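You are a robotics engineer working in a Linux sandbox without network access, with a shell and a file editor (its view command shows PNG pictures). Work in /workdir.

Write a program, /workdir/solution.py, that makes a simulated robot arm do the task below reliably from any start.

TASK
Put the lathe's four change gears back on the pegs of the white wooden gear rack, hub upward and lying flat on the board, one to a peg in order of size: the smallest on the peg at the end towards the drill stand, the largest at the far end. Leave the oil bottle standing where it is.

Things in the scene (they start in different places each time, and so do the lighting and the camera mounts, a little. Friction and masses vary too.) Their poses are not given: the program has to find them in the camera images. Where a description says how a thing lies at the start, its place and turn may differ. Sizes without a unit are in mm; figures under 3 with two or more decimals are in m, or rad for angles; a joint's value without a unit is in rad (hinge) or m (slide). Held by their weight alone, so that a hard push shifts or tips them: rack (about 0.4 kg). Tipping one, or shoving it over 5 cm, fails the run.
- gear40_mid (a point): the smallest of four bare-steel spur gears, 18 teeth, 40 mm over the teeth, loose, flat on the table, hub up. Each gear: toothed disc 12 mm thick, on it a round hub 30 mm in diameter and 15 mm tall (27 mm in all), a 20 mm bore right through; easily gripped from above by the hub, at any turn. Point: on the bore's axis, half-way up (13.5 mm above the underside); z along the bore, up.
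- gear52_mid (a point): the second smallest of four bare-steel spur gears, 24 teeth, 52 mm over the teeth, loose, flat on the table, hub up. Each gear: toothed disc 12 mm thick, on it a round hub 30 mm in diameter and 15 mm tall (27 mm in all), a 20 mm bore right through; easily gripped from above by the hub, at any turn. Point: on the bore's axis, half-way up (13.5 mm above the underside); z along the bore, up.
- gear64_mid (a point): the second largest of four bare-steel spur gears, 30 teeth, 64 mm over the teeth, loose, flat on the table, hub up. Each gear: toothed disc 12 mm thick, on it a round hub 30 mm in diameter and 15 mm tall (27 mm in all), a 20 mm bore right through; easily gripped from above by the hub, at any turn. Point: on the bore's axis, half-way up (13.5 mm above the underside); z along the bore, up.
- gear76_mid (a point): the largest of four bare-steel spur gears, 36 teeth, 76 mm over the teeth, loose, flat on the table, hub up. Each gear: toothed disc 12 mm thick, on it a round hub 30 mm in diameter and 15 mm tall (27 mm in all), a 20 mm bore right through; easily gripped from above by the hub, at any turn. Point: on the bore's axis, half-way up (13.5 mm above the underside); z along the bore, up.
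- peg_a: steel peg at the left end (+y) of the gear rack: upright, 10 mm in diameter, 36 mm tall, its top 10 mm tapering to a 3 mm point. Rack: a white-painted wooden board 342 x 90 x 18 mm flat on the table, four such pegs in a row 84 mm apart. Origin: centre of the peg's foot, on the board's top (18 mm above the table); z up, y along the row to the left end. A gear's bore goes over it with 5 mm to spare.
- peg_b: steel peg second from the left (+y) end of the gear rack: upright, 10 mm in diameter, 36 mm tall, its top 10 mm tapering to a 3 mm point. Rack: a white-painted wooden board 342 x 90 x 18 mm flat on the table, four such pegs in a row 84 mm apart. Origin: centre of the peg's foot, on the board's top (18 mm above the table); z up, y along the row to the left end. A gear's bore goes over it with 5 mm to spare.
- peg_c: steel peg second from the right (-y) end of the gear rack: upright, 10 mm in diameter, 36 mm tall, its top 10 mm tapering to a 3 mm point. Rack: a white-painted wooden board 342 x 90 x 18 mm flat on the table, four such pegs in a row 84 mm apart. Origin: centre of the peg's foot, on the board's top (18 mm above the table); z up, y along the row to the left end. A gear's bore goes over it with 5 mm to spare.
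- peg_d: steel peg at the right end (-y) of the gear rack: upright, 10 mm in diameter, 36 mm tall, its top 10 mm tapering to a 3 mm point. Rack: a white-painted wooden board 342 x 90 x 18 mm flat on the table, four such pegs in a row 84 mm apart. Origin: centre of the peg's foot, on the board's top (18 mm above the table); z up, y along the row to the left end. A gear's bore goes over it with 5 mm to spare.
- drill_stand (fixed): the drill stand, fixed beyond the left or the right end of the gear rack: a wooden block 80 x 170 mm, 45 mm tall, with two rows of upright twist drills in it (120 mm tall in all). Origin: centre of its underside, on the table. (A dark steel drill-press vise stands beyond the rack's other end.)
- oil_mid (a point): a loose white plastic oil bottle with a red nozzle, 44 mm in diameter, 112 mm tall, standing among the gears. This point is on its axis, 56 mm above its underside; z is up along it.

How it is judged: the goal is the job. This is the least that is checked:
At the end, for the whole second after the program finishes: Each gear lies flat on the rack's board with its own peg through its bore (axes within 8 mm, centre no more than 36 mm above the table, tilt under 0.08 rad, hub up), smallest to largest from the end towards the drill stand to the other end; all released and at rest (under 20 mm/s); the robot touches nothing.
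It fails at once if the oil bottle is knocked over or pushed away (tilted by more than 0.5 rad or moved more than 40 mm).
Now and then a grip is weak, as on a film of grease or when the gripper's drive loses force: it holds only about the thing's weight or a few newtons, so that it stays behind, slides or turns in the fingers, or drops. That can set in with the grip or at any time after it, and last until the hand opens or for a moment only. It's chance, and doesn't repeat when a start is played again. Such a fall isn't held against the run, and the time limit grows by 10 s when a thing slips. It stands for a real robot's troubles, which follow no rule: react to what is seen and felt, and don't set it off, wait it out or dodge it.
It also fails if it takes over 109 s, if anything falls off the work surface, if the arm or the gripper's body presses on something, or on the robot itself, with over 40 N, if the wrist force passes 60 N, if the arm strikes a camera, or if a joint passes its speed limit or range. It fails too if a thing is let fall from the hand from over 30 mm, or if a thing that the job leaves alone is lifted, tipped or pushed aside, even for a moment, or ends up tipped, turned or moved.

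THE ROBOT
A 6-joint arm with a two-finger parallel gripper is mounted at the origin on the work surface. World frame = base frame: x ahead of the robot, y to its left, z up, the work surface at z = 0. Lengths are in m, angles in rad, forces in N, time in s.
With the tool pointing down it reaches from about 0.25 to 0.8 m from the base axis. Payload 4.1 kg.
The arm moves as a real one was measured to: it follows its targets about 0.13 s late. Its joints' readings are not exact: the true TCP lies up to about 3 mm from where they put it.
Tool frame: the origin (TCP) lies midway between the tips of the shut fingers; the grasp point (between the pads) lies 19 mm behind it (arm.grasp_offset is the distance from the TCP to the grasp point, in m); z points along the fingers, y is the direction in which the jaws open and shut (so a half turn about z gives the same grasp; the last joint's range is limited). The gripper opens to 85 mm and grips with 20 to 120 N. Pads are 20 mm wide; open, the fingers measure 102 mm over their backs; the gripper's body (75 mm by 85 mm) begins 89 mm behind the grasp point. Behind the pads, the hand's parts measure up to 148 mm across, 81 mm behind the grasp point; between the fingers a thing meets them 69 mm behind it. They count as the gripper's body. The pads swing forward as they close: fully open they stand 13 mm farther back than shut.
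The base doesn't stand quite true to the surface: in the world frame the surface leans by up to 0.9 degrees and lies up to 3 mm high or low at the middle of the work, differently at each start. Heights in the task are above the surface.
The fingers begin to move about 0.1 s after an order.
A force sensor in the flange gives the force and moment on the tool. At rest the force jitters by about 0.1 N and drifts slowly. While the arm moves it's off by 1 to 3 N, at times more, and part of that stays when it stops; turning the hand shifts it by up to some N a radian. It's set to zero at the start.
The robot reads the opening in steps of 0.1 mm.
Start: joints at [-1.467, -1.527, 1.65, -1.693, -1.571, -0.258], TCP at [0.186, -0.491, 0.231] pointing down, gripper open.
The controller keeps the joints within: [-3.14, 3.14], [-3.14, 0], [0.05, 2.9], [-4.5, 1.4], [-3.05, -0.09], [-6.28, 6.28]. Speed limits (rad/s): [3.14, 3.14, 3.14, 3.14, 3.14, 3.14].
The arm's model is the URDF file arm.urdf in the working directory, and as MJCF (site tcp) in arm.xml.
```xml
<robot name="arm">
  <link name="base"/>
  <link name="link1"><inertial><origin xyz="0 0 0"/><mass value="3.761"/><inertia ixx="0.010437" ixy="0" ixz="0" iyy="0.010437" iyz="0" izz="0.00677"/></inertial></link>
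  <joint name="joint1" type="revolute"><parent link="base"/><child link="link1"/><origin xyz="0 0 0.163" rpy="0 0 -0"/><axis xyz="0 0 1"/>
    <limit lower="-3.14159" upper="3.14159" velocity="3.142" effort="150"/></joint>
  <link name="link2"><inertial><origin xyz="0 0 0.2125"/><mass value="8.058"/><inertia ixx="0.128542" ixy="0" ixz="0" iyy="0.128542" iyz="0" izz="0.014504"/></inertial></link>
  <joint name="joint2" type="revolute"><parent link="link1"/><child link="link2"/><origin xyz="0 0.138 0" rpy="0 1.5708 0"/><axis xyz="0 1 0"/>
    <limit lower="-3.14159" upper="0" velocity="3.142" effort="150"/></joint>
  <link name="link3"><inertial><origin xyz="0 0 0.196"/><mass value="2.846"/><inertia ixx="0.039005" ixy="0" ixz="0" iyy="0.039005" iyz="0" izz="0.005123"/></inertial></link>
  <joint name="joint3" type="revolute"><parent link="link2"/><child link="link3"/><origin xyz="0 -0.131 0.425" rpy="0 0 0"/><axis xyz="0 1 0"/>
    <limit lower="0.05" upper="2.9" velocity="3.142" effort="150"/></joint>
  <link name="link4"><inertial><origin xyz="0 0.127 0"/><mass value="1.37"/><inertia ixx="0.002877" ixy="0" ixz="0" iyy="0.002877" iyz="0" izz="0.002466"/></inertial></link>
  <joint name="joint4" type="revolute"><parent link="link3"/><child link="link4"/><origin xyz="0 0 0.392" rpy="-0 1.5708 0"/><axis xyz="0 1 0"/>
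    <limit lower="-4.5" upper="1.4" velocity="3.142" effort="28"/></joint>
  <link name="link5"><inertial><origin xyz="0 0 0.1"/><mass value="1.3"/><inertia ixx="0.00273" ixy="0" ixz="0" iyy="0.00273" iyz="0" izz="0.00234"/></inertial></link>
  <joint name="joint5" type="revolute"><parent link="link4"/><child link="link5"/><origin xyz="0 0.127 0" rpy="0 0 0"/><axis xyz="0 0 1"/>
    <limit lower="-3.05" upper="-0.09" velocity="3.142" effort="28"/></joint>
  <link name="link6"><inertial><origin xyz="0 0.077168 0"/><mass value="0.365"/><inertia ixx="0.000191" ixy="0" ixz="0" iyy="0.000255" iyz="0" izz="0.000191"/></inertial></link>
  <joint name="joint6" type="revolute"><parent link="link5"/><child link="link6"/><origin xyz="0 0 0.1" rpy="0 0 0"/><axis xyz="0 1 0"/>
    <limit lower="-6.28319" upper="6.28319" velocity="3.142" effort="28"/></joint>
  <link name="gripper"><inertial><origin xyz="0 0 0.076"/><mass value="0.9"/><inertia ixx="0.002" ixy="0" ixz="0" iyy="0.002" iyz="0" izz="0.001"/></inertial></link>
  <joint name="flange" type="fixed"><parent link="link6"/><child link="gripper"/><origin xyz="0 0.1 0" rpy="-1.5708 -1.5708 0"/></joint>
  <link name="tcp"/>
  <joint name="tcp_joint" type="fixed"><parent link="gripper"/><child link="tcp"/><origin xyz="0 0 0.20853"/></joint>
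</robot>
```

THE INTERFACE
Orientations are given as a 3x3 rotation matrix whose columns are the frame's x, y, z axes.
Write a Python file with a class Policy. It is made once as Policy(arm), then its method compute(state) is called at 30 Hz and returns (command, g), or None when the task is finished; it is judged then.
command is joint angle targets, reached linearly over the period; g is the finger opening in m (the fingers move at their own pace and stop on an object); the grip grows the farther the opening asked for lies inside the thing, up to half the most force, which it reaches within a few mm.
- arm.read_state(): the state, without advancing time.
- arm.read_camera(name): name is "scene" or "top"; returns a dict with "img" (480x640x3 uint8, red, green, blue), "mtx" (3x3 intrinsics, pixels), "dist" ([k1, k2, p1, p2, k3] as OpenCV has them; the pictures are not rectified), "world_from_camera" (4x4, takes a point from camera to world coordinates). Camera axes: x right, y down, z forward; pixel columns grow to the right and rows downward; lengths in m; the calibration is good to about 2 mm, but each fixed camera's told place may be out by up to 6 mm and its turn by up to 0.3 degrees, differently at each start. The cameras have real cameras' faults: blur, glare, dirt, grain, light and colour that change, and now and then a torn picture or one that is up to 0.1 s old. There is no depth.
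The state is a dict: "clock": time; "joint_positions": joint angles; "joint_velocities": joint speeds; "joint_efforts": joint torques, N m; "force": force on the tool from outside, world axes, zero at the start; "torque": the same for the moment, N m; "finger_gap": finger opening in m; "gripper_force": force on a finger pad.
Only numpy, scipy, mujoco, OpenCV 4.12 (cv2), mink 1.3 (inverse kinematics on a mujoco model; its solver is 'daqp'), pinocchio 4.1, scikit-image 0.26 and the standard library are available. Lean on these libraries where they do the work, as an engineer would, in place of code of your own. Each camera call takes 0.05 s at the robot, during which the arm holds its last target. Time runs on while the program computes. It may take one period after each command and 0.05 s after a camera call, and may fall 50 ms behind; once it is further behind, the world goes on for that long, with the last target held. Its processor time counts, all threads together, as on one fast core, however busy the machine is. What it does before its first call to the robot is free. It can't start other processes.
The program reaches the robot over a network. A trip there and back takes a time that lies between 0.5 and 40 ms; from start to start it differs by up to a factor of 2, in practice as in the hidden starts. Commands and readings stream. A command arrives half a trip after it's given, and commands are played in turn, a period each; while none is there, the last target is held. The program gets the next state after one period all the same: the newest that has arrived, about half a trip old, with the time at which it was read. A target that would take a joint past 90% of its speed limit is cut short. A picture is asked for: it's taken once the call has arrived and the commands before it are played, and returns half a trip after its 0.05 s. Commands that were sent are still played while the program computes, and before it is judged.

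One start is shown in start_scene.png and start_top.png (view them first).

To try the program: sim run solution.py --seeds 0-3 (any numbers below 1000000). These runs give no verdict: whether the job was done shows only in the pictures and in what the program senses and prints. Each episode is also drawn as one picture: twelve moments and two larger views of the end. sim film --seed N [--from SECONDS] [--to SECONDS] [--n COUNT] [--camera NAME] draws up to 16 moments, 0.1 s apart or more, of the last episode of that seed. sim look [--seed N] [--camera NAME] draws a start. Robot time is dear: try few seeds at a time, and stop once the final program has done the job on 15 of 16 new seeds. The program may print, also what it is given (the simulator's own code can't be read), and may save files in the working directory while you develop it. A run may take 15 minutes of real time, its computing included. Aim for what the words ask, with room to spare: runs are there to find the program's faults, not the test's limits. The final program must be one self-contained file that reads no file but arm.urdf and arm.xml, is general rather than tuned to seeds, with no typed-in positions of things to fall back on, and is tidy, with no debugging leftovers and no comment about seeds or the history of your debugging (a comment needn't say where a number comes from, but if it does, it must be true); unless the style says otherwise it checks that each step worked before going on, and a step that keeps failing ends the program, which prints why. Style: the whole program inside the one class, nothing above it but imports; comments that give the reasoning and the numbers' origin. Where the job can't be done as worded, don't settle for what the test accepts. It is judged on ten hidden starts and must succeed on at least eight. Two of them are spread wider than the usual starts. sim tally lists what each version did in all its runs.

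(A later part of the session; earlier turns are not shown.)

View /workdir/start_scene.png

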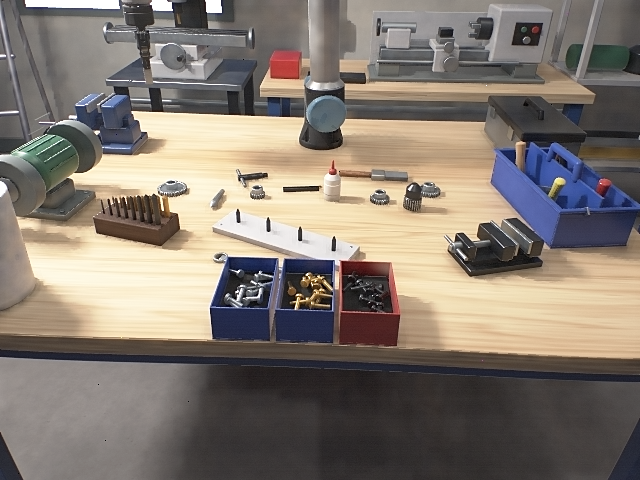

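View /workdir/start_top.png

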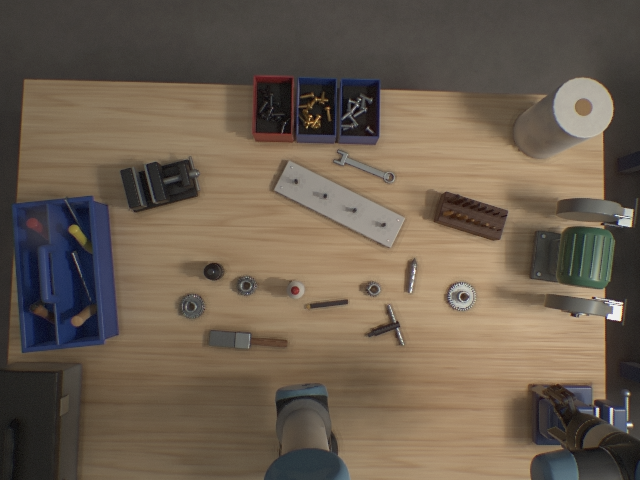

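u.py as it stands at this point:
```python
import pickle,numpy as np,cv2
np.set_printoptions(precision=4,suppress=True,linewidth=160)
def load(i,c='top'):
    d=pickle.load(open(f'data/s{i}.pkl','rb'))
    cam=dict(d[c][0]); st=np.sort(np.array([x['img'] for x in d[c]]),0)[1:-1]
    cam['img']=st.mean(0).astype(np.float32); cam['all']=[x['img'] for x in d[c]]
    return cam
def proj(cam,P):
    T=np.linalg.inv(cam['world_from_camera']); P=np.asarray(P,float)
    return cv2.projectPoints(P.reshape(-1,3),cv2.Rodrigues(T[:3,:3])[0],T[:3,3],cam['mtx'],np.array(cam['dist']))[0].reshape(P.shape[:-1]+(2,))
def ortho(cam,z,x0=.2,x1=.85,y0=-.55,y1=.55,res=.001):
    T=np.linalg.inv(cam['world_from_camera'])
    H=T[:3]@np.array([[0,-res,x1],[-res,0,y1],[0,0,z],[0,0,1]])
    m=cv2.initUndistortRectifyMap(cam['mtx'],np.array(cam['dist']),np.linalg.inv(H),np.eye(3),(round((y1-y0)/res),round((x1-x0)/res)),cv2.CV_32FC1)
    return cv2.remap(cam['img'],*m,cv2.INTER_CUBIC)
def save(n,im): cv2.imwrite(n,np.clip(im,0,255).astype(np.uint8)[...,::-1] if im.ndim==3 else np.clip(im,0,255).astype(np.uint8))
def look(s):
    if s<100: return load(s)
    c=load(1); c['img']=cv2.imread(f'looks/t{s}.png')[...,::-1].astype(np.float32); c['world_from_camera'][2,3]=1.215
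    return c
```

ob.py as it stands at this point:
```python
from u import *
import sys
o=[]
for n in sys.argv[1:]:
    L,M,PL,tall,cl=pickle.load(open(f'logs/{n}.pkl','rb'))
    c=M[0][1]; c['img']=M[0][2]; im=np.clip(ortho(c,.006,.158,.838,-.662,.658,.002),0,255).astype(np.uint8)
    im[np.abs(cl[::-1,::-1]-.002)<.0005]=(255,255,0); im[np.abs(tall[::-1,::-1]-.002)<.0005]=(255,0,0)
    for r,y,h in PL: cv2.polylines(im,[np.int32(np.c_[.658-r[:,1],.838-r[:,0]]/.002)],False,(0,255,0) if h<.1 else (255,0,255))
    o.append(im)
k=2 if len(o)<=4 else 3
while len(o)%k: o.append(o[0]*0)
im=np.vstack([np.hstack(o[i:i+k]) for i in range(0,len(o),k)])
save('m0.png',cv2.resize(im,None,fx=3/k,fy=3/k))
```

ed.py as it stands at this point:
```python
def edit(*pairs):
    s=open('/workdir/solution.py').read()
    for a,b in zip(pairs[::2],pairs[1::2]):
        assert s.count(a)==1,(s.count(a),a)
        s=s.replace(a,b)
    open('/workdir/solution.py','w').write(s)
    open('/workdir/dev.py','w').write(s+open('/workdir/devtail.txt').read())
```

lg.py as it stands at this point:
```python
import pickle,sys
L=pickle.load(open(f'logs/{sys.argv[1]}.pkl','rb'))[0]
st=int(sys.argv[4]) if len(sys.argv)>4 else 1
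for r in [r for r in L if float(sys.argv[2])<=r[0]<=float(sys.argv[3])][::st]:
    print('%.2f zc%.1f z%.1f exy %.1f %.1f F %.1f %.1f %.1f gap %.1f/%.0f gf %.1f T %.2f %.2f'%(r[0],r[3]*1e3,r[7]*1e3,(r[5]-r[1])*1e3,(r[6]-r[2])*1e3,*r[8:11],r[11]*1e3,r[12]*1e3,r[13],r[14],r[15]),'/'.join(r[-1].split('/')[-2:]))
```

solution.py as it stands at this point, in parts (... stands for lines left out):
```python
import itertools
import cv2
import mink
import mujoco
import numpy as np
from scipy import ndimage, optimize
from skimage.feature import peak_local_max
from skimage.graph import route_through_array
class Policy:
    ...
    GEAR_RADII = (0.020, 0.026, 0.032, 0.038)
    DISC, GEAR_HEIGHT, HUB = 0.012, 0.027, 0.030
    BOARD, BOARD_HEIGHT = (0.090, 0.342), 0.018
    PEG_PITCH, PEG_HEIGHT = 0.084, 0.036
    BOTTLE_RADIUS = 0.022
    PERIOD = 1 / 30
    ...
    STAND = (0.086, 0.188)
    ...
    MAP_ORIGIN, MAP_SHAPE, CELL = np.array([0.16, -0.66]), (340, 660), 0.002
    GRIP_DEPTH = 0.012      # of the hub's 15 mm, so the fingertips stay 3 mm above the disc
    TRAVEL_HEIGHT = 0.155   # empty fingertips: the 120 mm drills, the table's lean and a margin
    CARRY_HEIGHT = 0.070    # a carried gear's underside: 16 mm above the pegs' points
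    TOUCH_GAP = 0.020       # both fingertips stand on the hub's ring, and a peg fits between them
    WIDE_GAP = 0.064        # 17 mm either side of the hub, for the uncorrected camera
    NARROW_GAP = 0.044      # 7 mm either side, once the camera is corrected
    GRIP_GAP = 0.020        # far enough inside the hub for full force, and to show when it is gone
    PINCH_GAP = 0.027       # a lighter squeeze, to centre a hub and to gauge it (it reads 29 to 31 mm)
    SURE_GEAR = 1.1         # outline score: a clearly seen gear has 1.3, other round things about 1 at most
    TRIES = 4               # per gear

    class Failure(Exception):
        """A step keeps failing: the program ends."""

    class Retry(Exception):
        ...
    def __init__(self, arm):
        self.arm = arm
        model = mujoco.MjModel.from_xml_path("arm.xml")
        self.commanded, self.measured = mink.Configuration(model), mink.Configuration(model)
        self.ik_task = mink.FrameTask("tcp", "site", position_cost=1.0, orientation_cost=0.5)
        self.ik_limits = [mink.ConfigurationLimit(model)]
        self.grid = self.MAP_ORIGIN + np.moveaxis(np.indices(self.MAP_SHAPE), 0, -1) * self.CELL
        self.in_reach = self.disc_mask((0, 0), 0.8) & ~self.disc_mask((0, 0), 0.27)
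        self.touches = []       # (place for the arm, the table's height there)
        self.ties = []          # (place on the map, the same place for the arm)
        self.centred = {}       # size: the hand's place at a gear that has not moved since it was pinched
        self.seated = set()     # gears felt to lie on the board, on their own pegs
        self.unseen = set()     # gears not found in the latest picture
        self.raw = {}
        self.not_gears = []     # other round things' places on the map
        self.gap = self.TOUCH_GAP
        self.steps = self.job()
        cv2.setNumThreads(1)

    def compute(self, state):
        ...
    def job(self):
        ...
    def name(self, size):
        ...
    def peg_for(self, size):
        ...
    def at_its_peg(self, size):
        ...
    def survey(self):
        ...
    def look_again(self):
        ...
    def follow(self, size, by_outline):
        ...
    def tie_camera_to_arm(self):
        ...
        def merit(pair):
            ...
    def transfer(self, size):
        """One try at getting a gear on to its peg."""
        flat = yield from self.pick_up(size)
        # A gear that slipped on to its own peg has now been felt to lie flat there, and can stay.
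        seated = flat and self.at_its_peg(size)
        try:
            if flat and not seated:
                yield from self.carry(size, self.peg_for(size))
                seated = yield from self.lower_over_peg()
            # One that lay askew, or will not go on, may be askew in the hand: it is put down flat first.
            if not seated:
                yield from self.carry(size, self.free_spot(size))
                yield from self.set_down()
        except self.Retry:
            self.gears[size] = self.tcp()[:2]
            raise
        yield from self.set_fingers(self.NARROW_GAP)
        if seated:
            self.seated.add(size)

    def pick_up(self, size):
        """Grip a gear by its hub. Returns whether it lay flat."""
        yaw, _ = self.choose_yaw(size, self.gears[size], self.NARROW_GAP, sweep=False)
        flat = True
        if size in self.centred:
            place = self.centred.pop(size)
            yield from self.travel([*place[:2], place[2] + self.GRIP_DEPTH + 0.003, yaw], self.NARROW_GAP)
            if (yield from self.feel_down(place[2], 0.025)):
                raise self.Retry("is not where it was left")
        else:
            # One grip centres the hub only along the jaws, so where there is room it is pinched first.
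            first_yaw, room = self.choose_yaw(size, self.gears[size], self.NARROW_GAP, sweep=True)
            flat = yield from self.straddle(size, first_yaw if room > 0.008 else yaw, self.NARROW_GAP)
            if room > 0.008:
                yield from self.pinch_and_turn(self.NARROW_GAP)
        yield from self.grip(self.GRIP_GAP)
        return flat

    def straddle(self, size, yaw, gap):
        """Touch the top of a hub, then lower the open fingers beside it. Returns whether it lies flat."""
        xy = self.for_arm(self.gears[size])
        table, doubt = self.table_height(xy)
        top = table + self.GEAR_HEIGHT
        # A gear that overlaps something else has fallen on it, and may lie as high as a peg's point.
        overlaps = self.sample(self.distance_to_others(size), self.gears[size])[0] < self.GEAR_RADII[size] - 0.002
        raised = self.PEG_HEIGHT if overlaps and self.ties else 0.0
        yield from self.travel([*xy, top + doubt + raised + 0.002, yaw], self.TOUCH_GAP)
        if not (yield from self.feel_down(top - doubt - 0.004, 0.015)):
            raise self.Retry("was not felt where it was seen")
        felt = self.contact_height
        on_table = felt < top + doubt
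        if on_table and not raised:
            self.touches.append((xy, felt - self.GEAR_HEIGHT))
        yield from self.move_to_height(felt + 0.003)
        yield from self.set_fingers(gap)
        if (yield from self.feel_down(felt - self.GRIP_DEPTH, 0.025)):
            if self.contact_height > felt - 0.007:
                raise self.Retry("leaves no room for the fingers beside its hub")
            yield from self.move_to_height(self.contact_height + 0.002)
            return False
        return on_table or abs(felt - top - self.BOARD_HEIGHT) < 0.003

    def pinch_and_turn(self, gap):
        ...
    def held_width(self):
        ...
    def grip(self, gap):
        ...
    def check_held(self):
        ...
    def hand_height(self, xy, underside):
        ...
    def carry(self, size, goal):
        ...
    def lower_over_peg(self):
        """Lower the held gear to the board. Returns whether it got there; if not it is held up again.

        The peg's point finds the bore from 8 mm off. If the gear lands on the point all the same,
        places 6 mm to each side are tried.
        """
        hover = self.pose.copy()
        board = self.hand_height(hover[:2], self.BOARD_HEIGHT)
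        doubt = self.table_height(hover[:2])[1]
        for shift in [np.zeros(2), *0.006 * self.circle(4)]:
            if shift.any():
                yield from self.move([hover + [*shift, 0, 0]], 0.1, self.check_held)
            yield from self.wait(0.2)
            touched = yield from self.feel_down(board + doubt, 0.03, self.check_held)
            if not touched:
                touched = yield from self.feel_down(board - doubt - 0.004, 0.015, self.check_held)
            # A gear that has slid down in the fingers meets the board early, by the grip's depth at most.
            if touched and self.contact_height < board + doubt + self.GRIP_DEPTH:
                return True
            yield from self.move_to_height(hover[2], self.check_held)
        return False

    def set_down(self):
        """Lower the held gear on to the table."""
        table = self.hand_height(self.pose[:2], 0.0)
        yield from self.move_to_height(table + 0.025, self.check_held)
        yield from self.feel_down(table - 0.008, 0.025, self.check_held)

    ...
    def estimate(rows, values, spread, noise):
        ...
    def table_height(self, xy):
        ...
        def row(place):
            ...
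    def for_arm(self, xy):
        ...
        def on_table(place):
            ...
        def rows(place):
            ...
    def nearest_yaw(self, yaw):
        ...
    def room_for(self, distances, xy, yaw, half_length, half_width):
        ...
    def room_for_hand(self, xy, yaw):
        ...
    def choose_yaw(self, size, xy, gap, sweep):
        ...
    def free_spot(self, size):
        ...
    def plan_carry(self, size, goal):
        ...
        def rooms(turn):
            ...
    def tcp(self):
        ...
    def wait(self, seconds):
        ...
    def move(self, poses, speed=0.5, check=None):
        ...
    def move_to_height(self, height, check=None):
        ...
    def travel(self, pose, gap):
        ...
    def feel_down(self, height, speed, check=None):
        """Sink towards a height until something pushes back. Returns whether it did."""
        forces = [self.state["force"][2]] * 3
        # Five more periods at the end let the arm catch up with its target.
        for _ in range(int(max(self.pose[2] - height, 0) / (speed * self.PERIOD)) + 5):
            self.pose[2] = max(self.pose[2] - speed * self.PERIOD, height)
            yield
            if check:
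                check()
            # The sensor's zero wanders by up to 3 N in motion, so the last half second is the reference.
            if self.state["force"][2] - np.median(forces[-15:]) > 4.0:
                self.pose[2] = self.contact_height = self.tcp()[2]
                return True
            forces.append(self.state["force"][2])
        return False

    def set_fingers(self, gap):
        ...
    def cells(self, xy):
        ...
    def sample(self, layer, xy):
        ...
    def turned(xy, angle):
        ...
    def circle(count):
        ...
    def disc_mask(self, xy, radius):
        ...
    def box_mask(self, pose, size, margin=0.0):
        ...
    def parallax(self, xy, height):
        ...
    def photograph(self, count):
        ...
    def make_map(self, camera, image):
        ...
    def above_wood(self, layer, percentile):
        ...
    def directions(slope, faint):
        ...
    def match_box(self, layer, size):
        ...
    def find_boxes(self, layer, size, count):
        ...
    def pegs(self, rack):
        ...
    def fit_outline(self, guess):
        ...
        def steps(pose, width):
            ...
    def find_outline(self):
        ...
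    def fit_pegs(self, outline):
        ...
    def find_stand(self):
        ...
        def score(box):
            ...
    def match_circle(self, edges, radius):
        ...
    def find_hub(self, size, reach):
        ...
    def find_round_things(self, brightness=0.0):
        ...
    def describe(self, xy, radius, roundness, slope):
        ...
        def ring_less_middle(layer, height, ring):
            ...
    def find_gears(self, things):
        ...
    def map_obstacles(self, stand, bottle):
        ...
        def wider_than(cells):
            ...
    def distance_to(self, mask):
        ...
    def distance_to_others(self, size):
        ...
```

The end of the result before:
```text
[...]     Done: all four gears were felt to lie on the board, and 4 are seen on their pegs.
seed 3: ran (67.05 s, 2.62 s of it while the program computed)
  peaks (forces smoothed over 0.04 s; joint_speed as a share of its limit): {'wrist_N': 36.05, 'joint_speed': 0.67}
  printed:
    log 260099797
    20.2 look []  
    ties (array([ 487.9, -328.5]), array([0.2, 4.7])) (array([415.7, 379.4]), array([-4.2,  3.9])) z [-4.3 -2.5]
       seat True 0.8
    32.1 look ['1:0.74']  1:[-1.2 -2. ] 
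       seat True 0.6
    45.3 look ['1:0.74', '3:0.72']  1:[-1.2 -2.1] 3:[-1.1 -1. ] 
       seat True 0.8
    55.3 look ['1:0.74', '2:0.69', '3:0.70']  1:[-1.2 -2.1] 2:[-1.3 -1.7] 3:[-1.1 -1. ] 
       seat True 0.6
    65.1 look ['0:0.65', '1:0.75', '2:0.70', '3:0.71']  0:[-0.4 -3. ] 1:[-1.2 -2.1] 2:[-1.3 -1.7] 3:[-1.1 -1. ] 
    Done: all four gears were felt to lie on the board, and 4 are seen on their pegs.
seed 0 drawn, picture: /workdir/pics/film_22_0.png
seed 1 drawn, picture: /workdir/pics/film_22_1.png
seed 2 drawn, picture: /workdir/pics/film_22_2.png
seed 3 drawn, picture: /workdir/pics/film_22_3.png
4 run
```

```bash
cd /workdir; cat > pk.py <<'E'
import pickle,sys,numpy as np
for n in sys.argv[1:]:
    L=pickle.load(open(f'logs/{n}.pkl','rb'))[0]; F=np.array([r[8:11] for r in L]); o=[]; last=-9
    D=[np.linalg.norm(F[i]-np.median(F[max(0,i-12):i+1],0)) for i in range(len(F))]
    for i,r in enumerate(L):
        nm=r[-1].split('/'); w='/'.join(x for x in nm[-3:] if x not in('move','set_fingers','pick_up','tie_camera_to_arm','job'))
        if D[i]==max(D[max(0,i-8):i+8]) and (D[i]>25 or (D[i]>9 and ('carry' in nm or 'travel' in nm or 'pinch_and_turn' in nm) and not any('grip' in q[-1] for q in L[i-12:i]))): o.append('%.1fs %.0fN %s'%(r[0],D[i],w))
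    print(n,o)
E
cat > fin.py <<'E'
from u import *
import sys
o=[]
for n in sys.argv[1:]:
    t,c,im=pickle.load(open(f'logs/{n}.pkl','rb'))[1][-1]; o.append(im[110:380,80:560])
while len(o)%4: o.append(o[0]*0)
save('m1.png',np.vstack([np.hstack(o[i:i+4]) for i in range(0,len(o),4)]))
E
I="260076225 260137294 260084251 260099797"; python pk.py $I; python ob.py $I
```

View /workdir/m0.png

View /workdir/pics/film_22_1.png

```text
260076225 ['26.1s 26N transfer', '36.1s 25N transfer']
260137294 ['21.6s 26N straddle/move_to_height']
260084251 ['51.1s 26N transfer', '56.5s 40N straddle/move_to_height', '60.0s 29N grip']
260099797 ['22.8s 31N straddle/move_to_height', '35.1s 41N straddle/move_to_height', '38.5s 30N grip', '42.8s 26N transfer']
```

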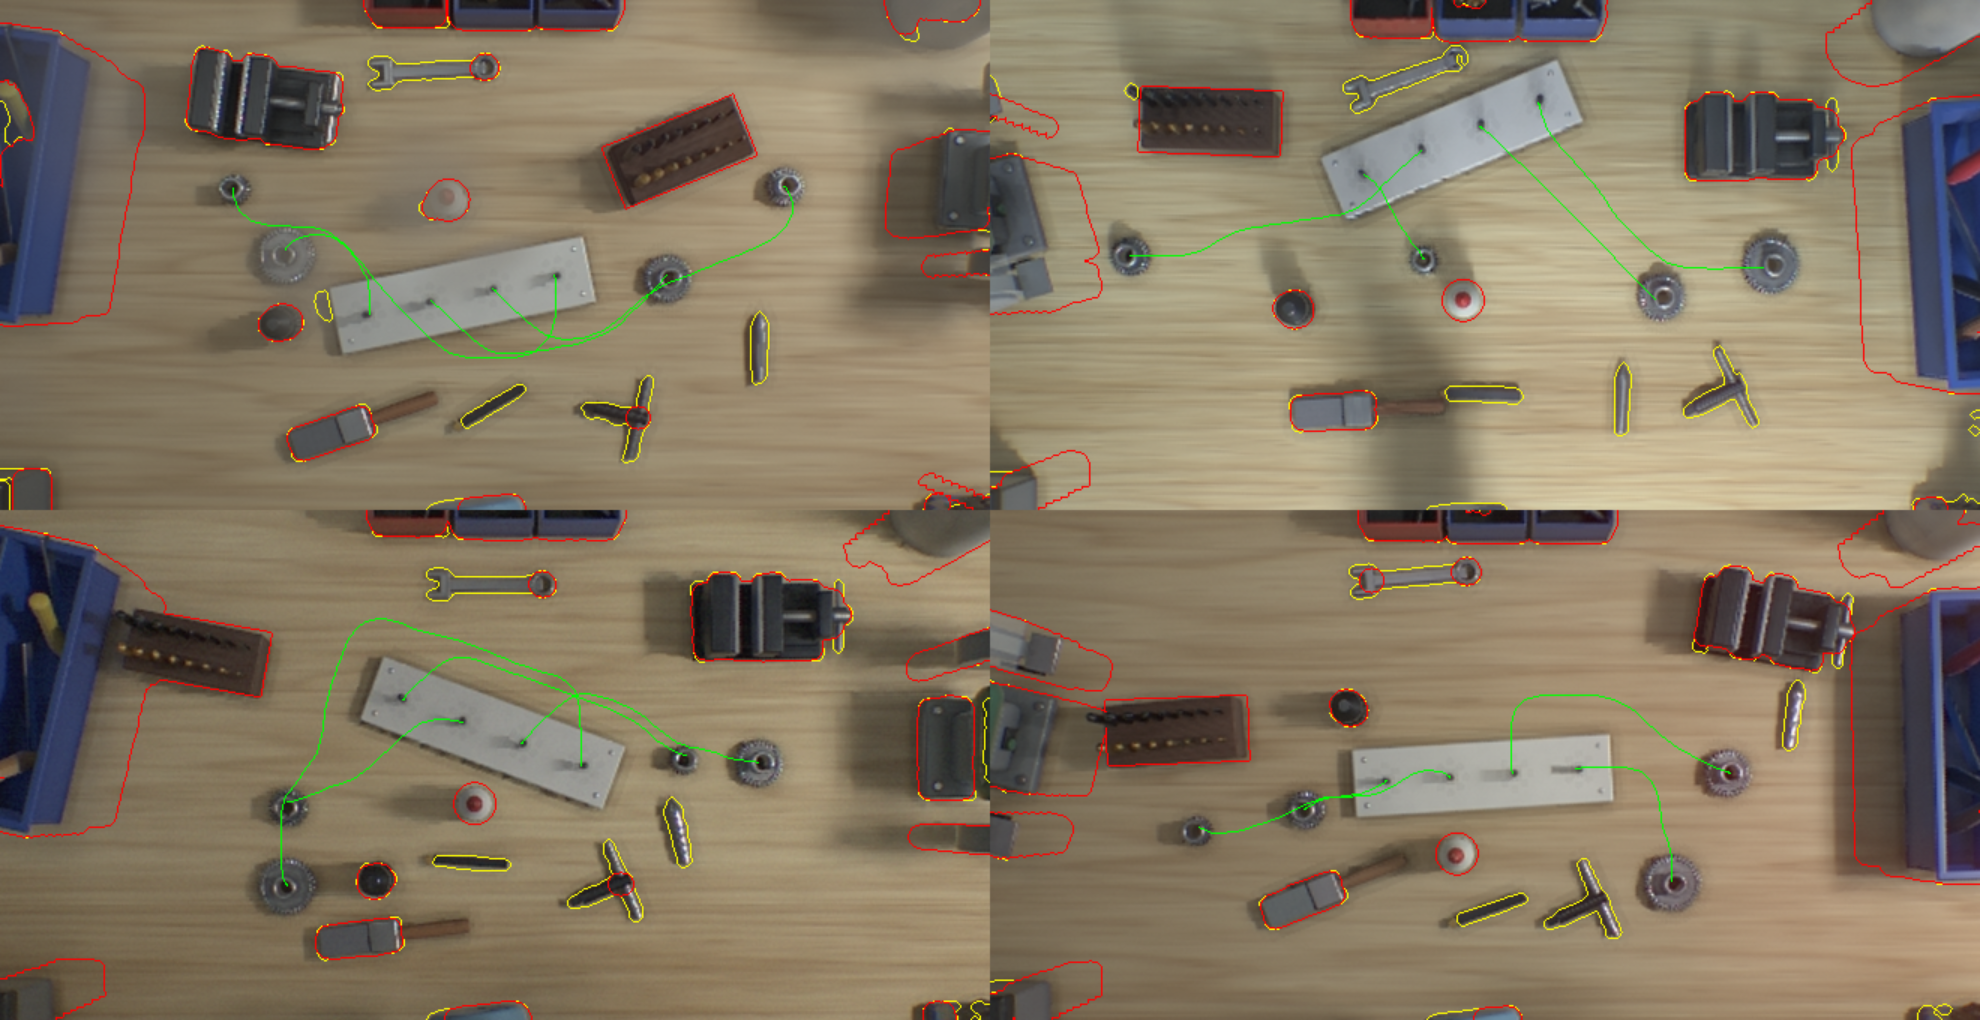

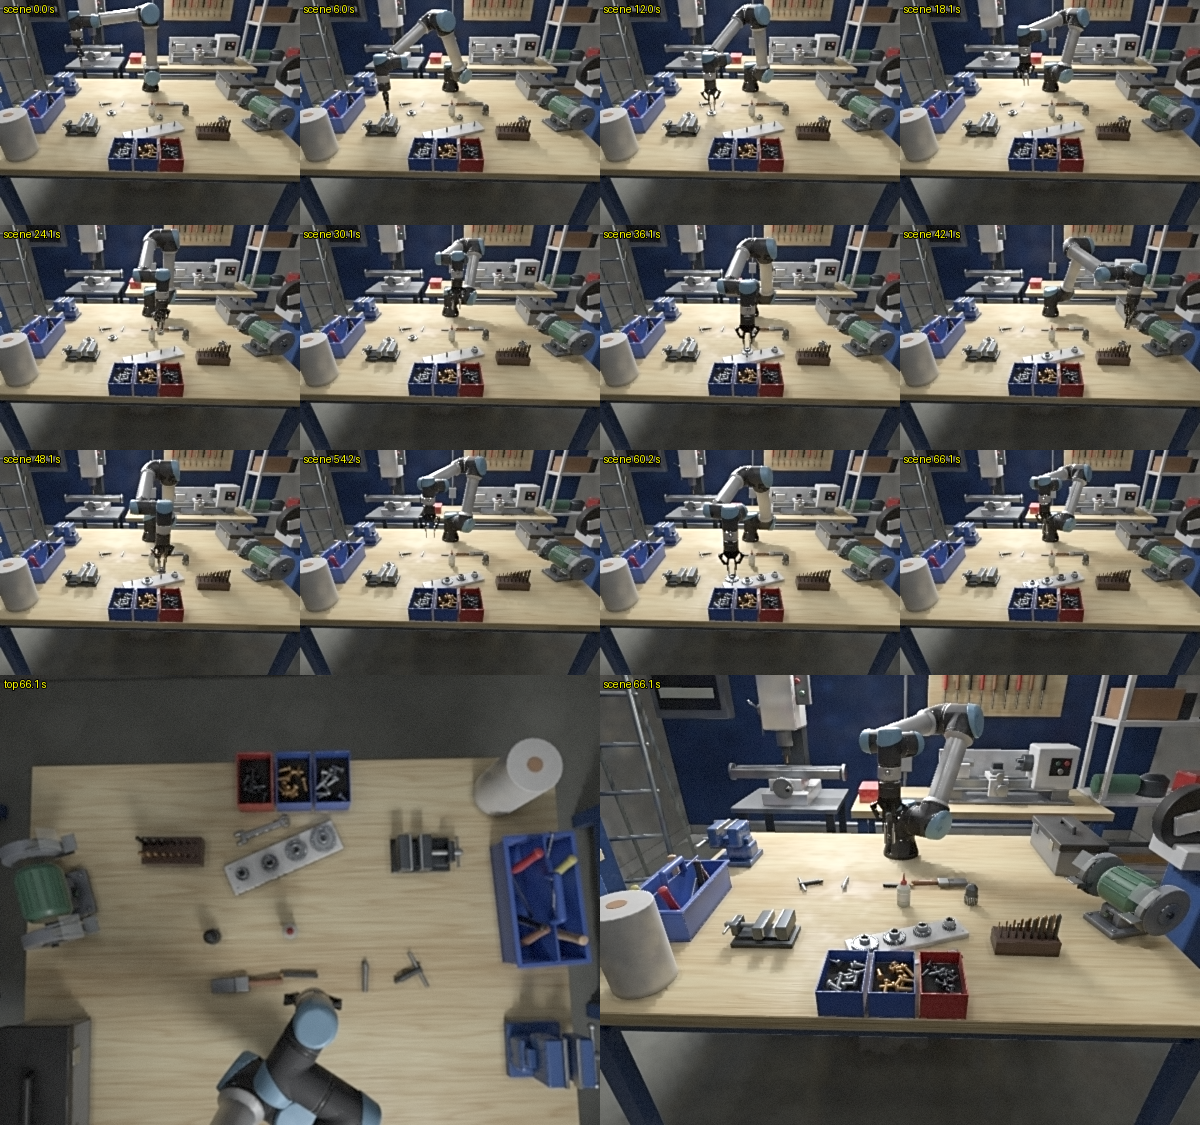

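```bash
cd /workdir; python - <<'E'
from ed import edit
edit("self.feel_down(top - doubt - 0.004, 0.015)","self.feel_down(top - doubt - 0.004, self.TOUCH_SPEED)",
"board - doubt - 0.004, 0.015,","board - doubt - 0.004, self.TOUCH_SPEED,",
"self.feel_down(board + doubt, 0.03,","self.feel_down(board + doubt + 0.001, self.GUARDED_SPEED,",
"self.feel_down(place[2], 0.025)","self.feel_down(place[2], self.GUARDED_SPEED)",
"felt - self.GRIP_DEPTH, 0.025)","felt - self.GRIP_DEPTH, self.GUARDED_SPEED)",
"table + 0.025, self.check_held","table + 0.02, self.check_held",
"table - 0.008, 0.025,","table - 0.008, self.TOUCH_SPEED,",
"    SURE_GEAR =","""    TOUCH_SPEED = 0.010     # the arm's 0.13 s of lag then makes about 20 N of a contact
    GUARDED_SPEED = 0.022   # where no contact is expected; one would still stay under the wrist's 60 N
    SURE_GEAR =""",
"                self.pose[2] = self.contact_height = self.tcp()[2]\n","""                self.contact_height = self.tcp()[2]
                self.pose[2] = self.contact_height + 0.0005
""",
"if overlaps and self.ties else","if overlaps and size in self.fallen else",
"        # A gear that overlaps something else has fallen on it, and may lie","        # A gear that has fallen on something may lie",
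"            self.gears[size] = self.tcp()[:2]\n","            self.gears[size] = self.tcp()[:2]\n            self.fallen.add(size)\n",
"        self.unseen = set() ","        self.fallen = set()     # gears that have slipped from the hand\n        self.unseen = set() ")
E
cat > go.sh <<'E'
sim run ${2:-dev.py} --seeds $1 > out.txt; grep -v -e 'drawn' -e 'printed' out.txt | awk '/ look /{if($0~/unseen|RACK/)print; else l=$0; next} /seat True/{s=s" "$3; next} /Done|Stopped/{print l; print "    seats"s; s=""} {print}' | sed 's/(forces.*limit)//'
I=$(grep ' log ' out.txt | awk '{print $2}'); python pk.py $I; python ob.py $I; python fin.py $I; grep drawn out.txt | head -1
E
bash go.sh 4-11
```

```text
seed 4: ran (80.72 s, 2.86 s of it while the program computed)
  peaks : {'wrist_N': 14.43, 'joint_speed': 0.66}
    log 733552223
    ties (array([ 463., -350.]), array([6.5, 1.3])) (array([403.2, 135.9]), array([0.8, 1.9])) z [4.  3.2]
    48.7 s: the 52 mm gear slipped from the fingers
    78.8 look ['0:0.66', '1:0.78', '2:0.73', '3:0.67']  0:[-1.4 -0. ] 1:[-1.4 -0.2] 2:[-2.1  0.4] 3:[-1.1  0.5] 
    seats -0.2 0.3 0.1 0.9
    Done: all four gears were felt to lie on the board, and 4 are seen on their pegs.
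seed 5: ran (74.35 s, 2.59 s of it while the program computed)
  peaks : {'wrist_N': 20.61, 'joint_speed': 0.58}
    log 733554338
    ties (array([ 496.2, -354. ]), array([2.4, 0.4])) (array([422.7, 361.7]), array([-2.5,  0.2])) z [-5.5  3.6]
    72.4 look ['0:0.68', '1:0.78', '2:0.73', '3:0.65']  0:[-1.4 -1.1] 1:[-2.4 -0.6] 2:[-1.8  0.1] 3:[-3.3  1.1] 
    seats 0.6 0.6 0.6 0.6
    Done: all four gears were felt to lie on the board, and 4 are seen on their pegs.
seed 6: ran (74.51 s, 2.64 s of it while the program computed)
  peaks : {'wrist_N': 21.29, 'joint_speed': 0.68}
    log 733552223
    ties (array([ 475.5, -170.7]), array([0.8, 4.7])) (array([411.4, 178.9]), array([1. , 4.8])) z [1.9 3.7]
    72.5 look ['0:0.64', '1:0.77', '2:0.74', '3:0.64']  0:[-0.7 -0.4] 1:[-0.9 -0.3] 2:[-0.2 -0.1] 3:[-0.7 -0.2] 
    seats 0.1 0.2 -0.0 0.6
    Done: all four gears were felt to lie on the board, and 4 are seen on their pegs.
seed 7: ran (72.47 s, 2.66 s of it while the program computed)
  peaks : {'wrist_N': 18.33, 'joint_speed': 0.57}
    log 733552688
    ties (array([ 621. , -322.4]), array([0.8, 2.8])) (array([534.3, 174.5]), array([-0.5,  3.6])) z [-1.6  3.6]
    70.5 look ['0:0.69', '1:0.68', '2:0.73', '3:0.70']  0:[-1.7 -0.5] 1:[-2.3 -1.1] 2:[-1.5 -0.3] 3:[-1.9 -1.3] 
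    seats 2.0 1.4 1.1 1.1
    Done: all four gears were felt to lie on the board, and 4 are seen on their pegs.
seed 8: ran (75.86 s, 2.67 s of it while the program computed)
  peaks : {'wrist_N': 22.9, 'joint_speed': 0.57}
    log 822025889
    ties (array([ 530.6, -258.1]), array([0.8, 4.7])) (array([519.5, 299.8]), array([-3.1,  4.5])) z [-0.3 -0.9]
    73.9 look ['0:0.71', '1:0.73', '2:0.72', '3:0.71']  0:[-1.9 -0.8] 1:[-1.2 -0.4] 2:[-1.  -0.8] 3:[-0.9 -0.8] 
    seats -0.1 1.3 0.2 0.4
    Done: all four gears were felt to lie on the board, and 4 are seen on their pegs.
seed 9: ran (85.13 s, 2.99 s of it while the program computed)
  peaks : {'wrist_N': 16.81, 'joint_speed': 0.59}
    log 830595241
    ties (array([498.2, -99.5]), array([-6.2,  0. ])) (array([524. , 267.7]), array([-8.5, -0. ])) z [-0.3 -2.5]
       high carry 2
    63.1 s: the 64 mm gear slipped from the fingers
       high carry 2
    83.1 look ['0:0.79', '1:0.76', '2:0.79', '3:0.71']  0:[ 0.1 -0.5] 1:[-1.2 -0.7] 2:[-0.9  0.2] 3:[-1.6  1. ] 
    seats -0.3 -0.7 -0.3 -0.4
    Done: all four gears were felt to lie on the board, and 4 are seen on their pegs.
seed 10: ran (72.46 s, 2.63 s of it while the program computed)
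  peaks : {'wrist_N': 15.52, 'joint_speed': 0.57}
    log 833262183
    ties (array([ 397.1, -176. ]), array([1.5, 1. ])) (array([420.4, 193.7]), array([-1.8,  0.5])) z [1.4 3.5]
    70.5 look ['0:0.72', '1:0.70', '2:0.67', '3:0.76']  0:[-0.4 -2.2] 1:[-0.5 -1.9] 2:[-0.7 -2.6] 3:[-0.6 -0.8] 
    seats -0.3 -0.1 -0.5 0.2
    Done: all four gears were felt to lie on the board, and 4 are seen on their pegs.
seed 11: ran (70.26 s, 2.51 s of it while the program computed)
  peaks : {'wrist_N': 13.44, 'joint_speed': 0.69}
    log 848513798
    ties (array([ 458.6, -318.8]), array([6.8, 1.4])) (array([514. , 113.9]), array([6. , 3.7])) z [-1.6 -3.7]
    68.3 look ['0:0.76', '1:0.80', '2:0.79', '3:0.68']  0:[-1.5  0.2] 1:[-1.3 -0.3] 2:[-1.2 -0.1] 3:[-1.   0.2] 
    seats 1.0 1.2 1.1 1.2
    Done: all four gears were felt to lie on the board, and 4 are seen on their pegs.
8 run
733552223 []
733554338 ['27.0s 27N grip']
733552223 []
733552688 ['48.0s 30N grip']
822025889 ['46.8s 26N straddle/move_to_height', '50.4s 30N grip']
830595241 ['23.9s 26N grip']
833262183 []
848513798 []
seed 4 drawn, picture: /workdir/pics/film_30_4.png
```

View /workdir/m0.png

View /workdir/m1.png

```bash
cd /workdir; python lg.py 830595241 62.3 63.5; sed -i "s/s.id='%d'%(time.time()\*1e6%1e9)/s.id='%d'%((time.time()*1e6+abs(arm.read_state()['joint_efforts'][0])*1e9)%1e9) if arm else ''/" devtail.txt
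```

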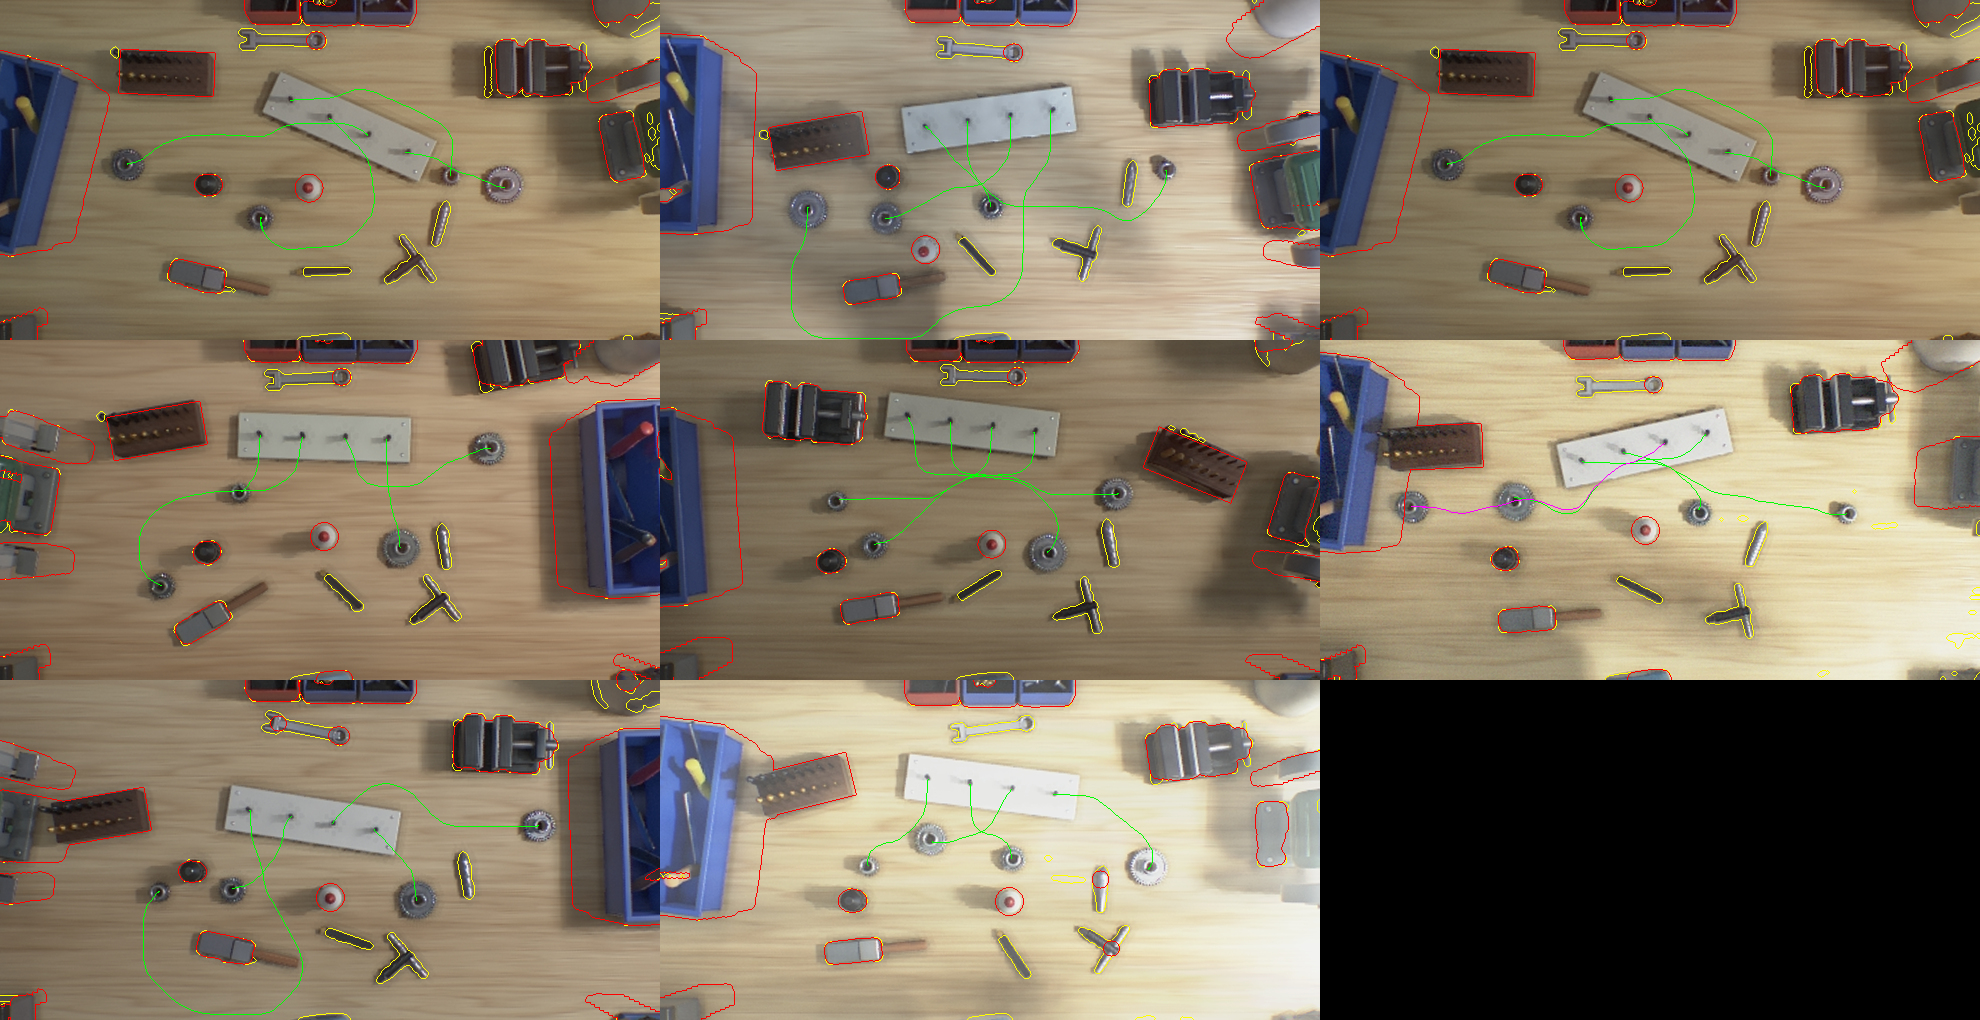

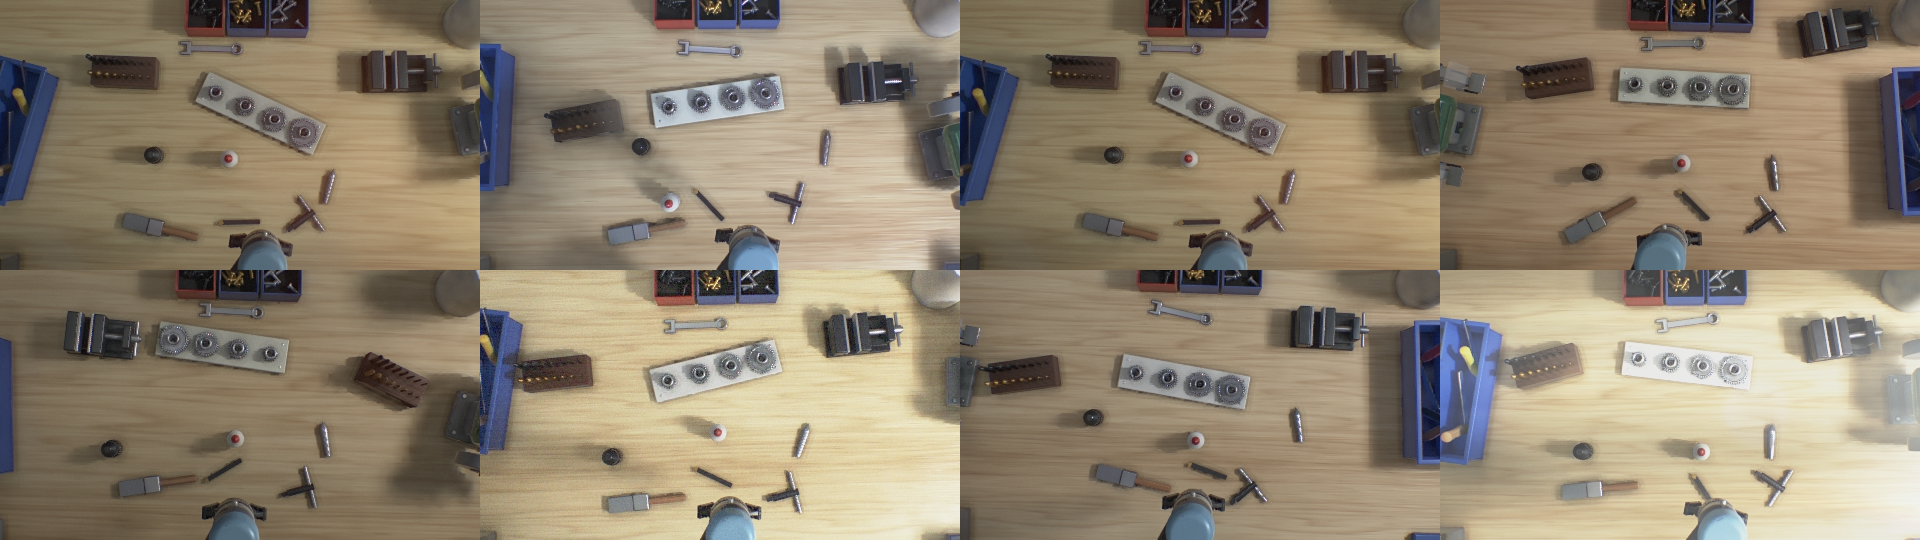

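```text
62.33 zc12.0 z14.0 exy 0.0 -0.0 F -6.6 4.5 -0.4 gap 44.0/44 gf 0.0 T -0.02 -0.03 straddle/feel_down
62.36 zc12.0 z13.3 exy -0.0 -0.0 F -6.5 4.1 -0.9 gap 44.0/44 gf 0.0 T -0.01 -0.03 straddle/feel_down
62.39 zc12.0 z12.8 exy -0.0 -0.0 F -6.9 4.5 -1.2 gap 44.0/44 gf 0.0 T -0.01 -0.04 straddle/feel_down
62.42 zc12.0 z12.4 exy -0.0 -0.0 F -6.9 3.6 -0.8 gap 44.0/20 gf 0.0 T -0.02 -0.03 grip/set_fingers
62.46 zc12.0 z12.2 exy -0.0 -0.0 F -6.7 3.4 -0.3 gap 44.0/20 gf 0.0 T -0.02 -0.04 grip/set_fingers
62.49 zc12.0 z12.1 exy -0.0 -0.0 F -6.7 3.2 -0.6 gap 44.0/20 gf 0.0 T -0.02 -0.03 grip/set_fingers
62.52 zc12.0 z12.1 exy -0.0 -0.0 F -6.9 3.6 -0.2 gap 44.0/20 gf 0.0 T -0.02 -0.04 grip/set_fingers
62.56 zc12.0 z12.0 exy -0.0 -0.0 F -6.8 3.6 -0.4 gap 43.4/20 gf 0.0 T -0.01 -0.03 grip/set_fingers
62.59 zc12.0 z12.0 exy -0.0 -0.0 F -7.1 3.6 -0.6 gap 39.3/20 gf 0.0 T -0.01 -0.04 grip/set_fingers
62.62 zc12.0 z12.0 exy -0.0 -0.0 F -6.8 3.3 -0.6 gap 34.4/20 gf 0.0 T -0.01 -0.03 grip/set_fingers
62.66 zc12.0 z12.0 exy -0.1 0.0 F -4.4 2.6 7.9 gap 29.5/20 gf 11.5 T -0.57 -0.57 grip/set_fingers
62.69 zc12.0 z12.5 exy 0.2 0.1 F -10.7 0.8 13.4 gap 25.2/20 gf 58.3 T -0.96 1.18 grip/set_fingers
62.73 zc12.0 z12.6 exy 0.3 0.2 F -8.3 2.5 5.6 gap 25.1/20 gf 60.2 T -0.29 0.40 grip/set_fingers
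62.76 zc12.1 z12.6 exy 0.3 0.2 F -8.7 2.8 6.3 gap 25.1/20 gf 60.2 T -0.29 0.40 carry/move
62.79 zc12.7 z12.6 exy 0.3 0.2 F -8.4 2.8 5.9 gap 25.1/20 gf 60.2 T -0.28 0.40 carry/move
62.83 zc14.2 z12.6 exy 0.3 0.2 F -7.8 3.1 4.9 gap 25.1/20 gf 60.2 T -0.11 0.14 carry/move
62.86 zc16.8 z12.6 exy 0.3 0.2 F -7.7 3.3 3.9 gap 25.1/20 gf 60.2 T -0.06 0.06 carry/move
62.89 zc20.8 z12.6 exy 0.1 0.1 F -7.2 3.3 -3.2 gap 28.7/20 gf 20.3 T 0.01 -0.04 carry/move
62.92 zc26.0 z12.7 exy -0.0 -0.0 F -6.8 4.1 -2.3 gap 29.9/20 gf 8.0 T 0.00 -0.20 carry/move
62.96 zc32.1 z13.5 exy -0.1 -0.1 F -6.1 3.4 -3.2 gap 29.9/20 gf 7.7 T -0.02 -0.20 carry/move
62.99 zc38.7 z15.2 exy -0.2 -0.2 F -6.7 3.9 -3.0 gap 29.9/20 gf 7.0 T -0.03 -0.20 carry/move
63.02 zc45.3 z17.9 exy -0.2 -0.2 F -6.2 3.9 -3.4 gap 29.9/20 gf 5.8 T -0.03 -0.22 carry/move
63.06 zc52.0 z21.7 exy -0.2 -0.2 F -7.2 3.4 -3.0 gap 29.9/20 gf 3.2 T -0.02 -0.15 carry/move
63.09 zc58.7 z26.5 exy -0.2 -0.2 F -7.4 3.6 -2.8 gap 26.3/20 gf 0.0 T -0.01 -0.06 carry/move
63.12 zc58.9 z32.0 exy -0.2 -0.1 F -7.2 3.1 -1.2 gap 20.7/20 gf 0.0 T -0.00 -0.05 travel/move
63.16 zc59.9 z38.0 exy -0.1 -0.1 F -7.7 3.7 -1.2 gap 20.1/20 gf 0.0 T -0.01 -0.05 travel/move
63.19 zc62.5 z44.2 exy 0.0 -0.0 F -7.3 3.8 -0.1 gap 20.0/20 gf 0.0 T -0.02 -0.02 travel/move
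63.23 zc67.1 z49.8 exy 0.2 0.2 F -7.3 3.6 0.8 gap 20.0/20 gf 0.0 T -0.01 -0.06 travel/move
63.26 zc74.1 z53.9 exy 0.4 0.3 F -7.4 4.3 0.5 gap 20.0/20 gf 0.0 T -0.01 -0.05 travel/move
63.29 zc83.3 z57.0 exy 0.3 0.2 F -7.1 3.7 -1.2 gap 20.0/20 gf 0.0 T -0.01 -0.05 travel/move
63.33 zc93.9 z59.9 exy 0.1 0.1 F -6.5 3.8 -2.3 gap 20.0/20 gf 0.0 T -0.01 -0.03 travel/move
63.36 zc105.3 z63.6 exy -0.1 -0.1 F -7.0 4.0 -2.9 gap 20.0/20 gf 0.0 T -0.02 -0.03 travel/move
63.39 zc116.8 z68.7 exy -0.2 -0.2 F -6.6 3.2 -3.6 gap 20.0/20 gf 0.0 T -0.00 -0.04 travel/move
63.42 zc127.7 z75.5 exy -0.3 -0.2 F -7.0 3.7 -3.3 gap 20.0/20 gf 0.0 T -0.01 -0.04 travel/move
63.46 zc137.2 z83.9 exy -0.2 -0.2 F -6.1 3.7 -2.3 gap 20.0/20 gf 0.0 T -0.01 -0.03 travel/move
63.49 zc144.7 z93.5 exy -0.1 -0.1 F -5.6 4.2 -2.0 gap 20.0/20 gf 0.0 T -0.01 -0.05 travel/move
```

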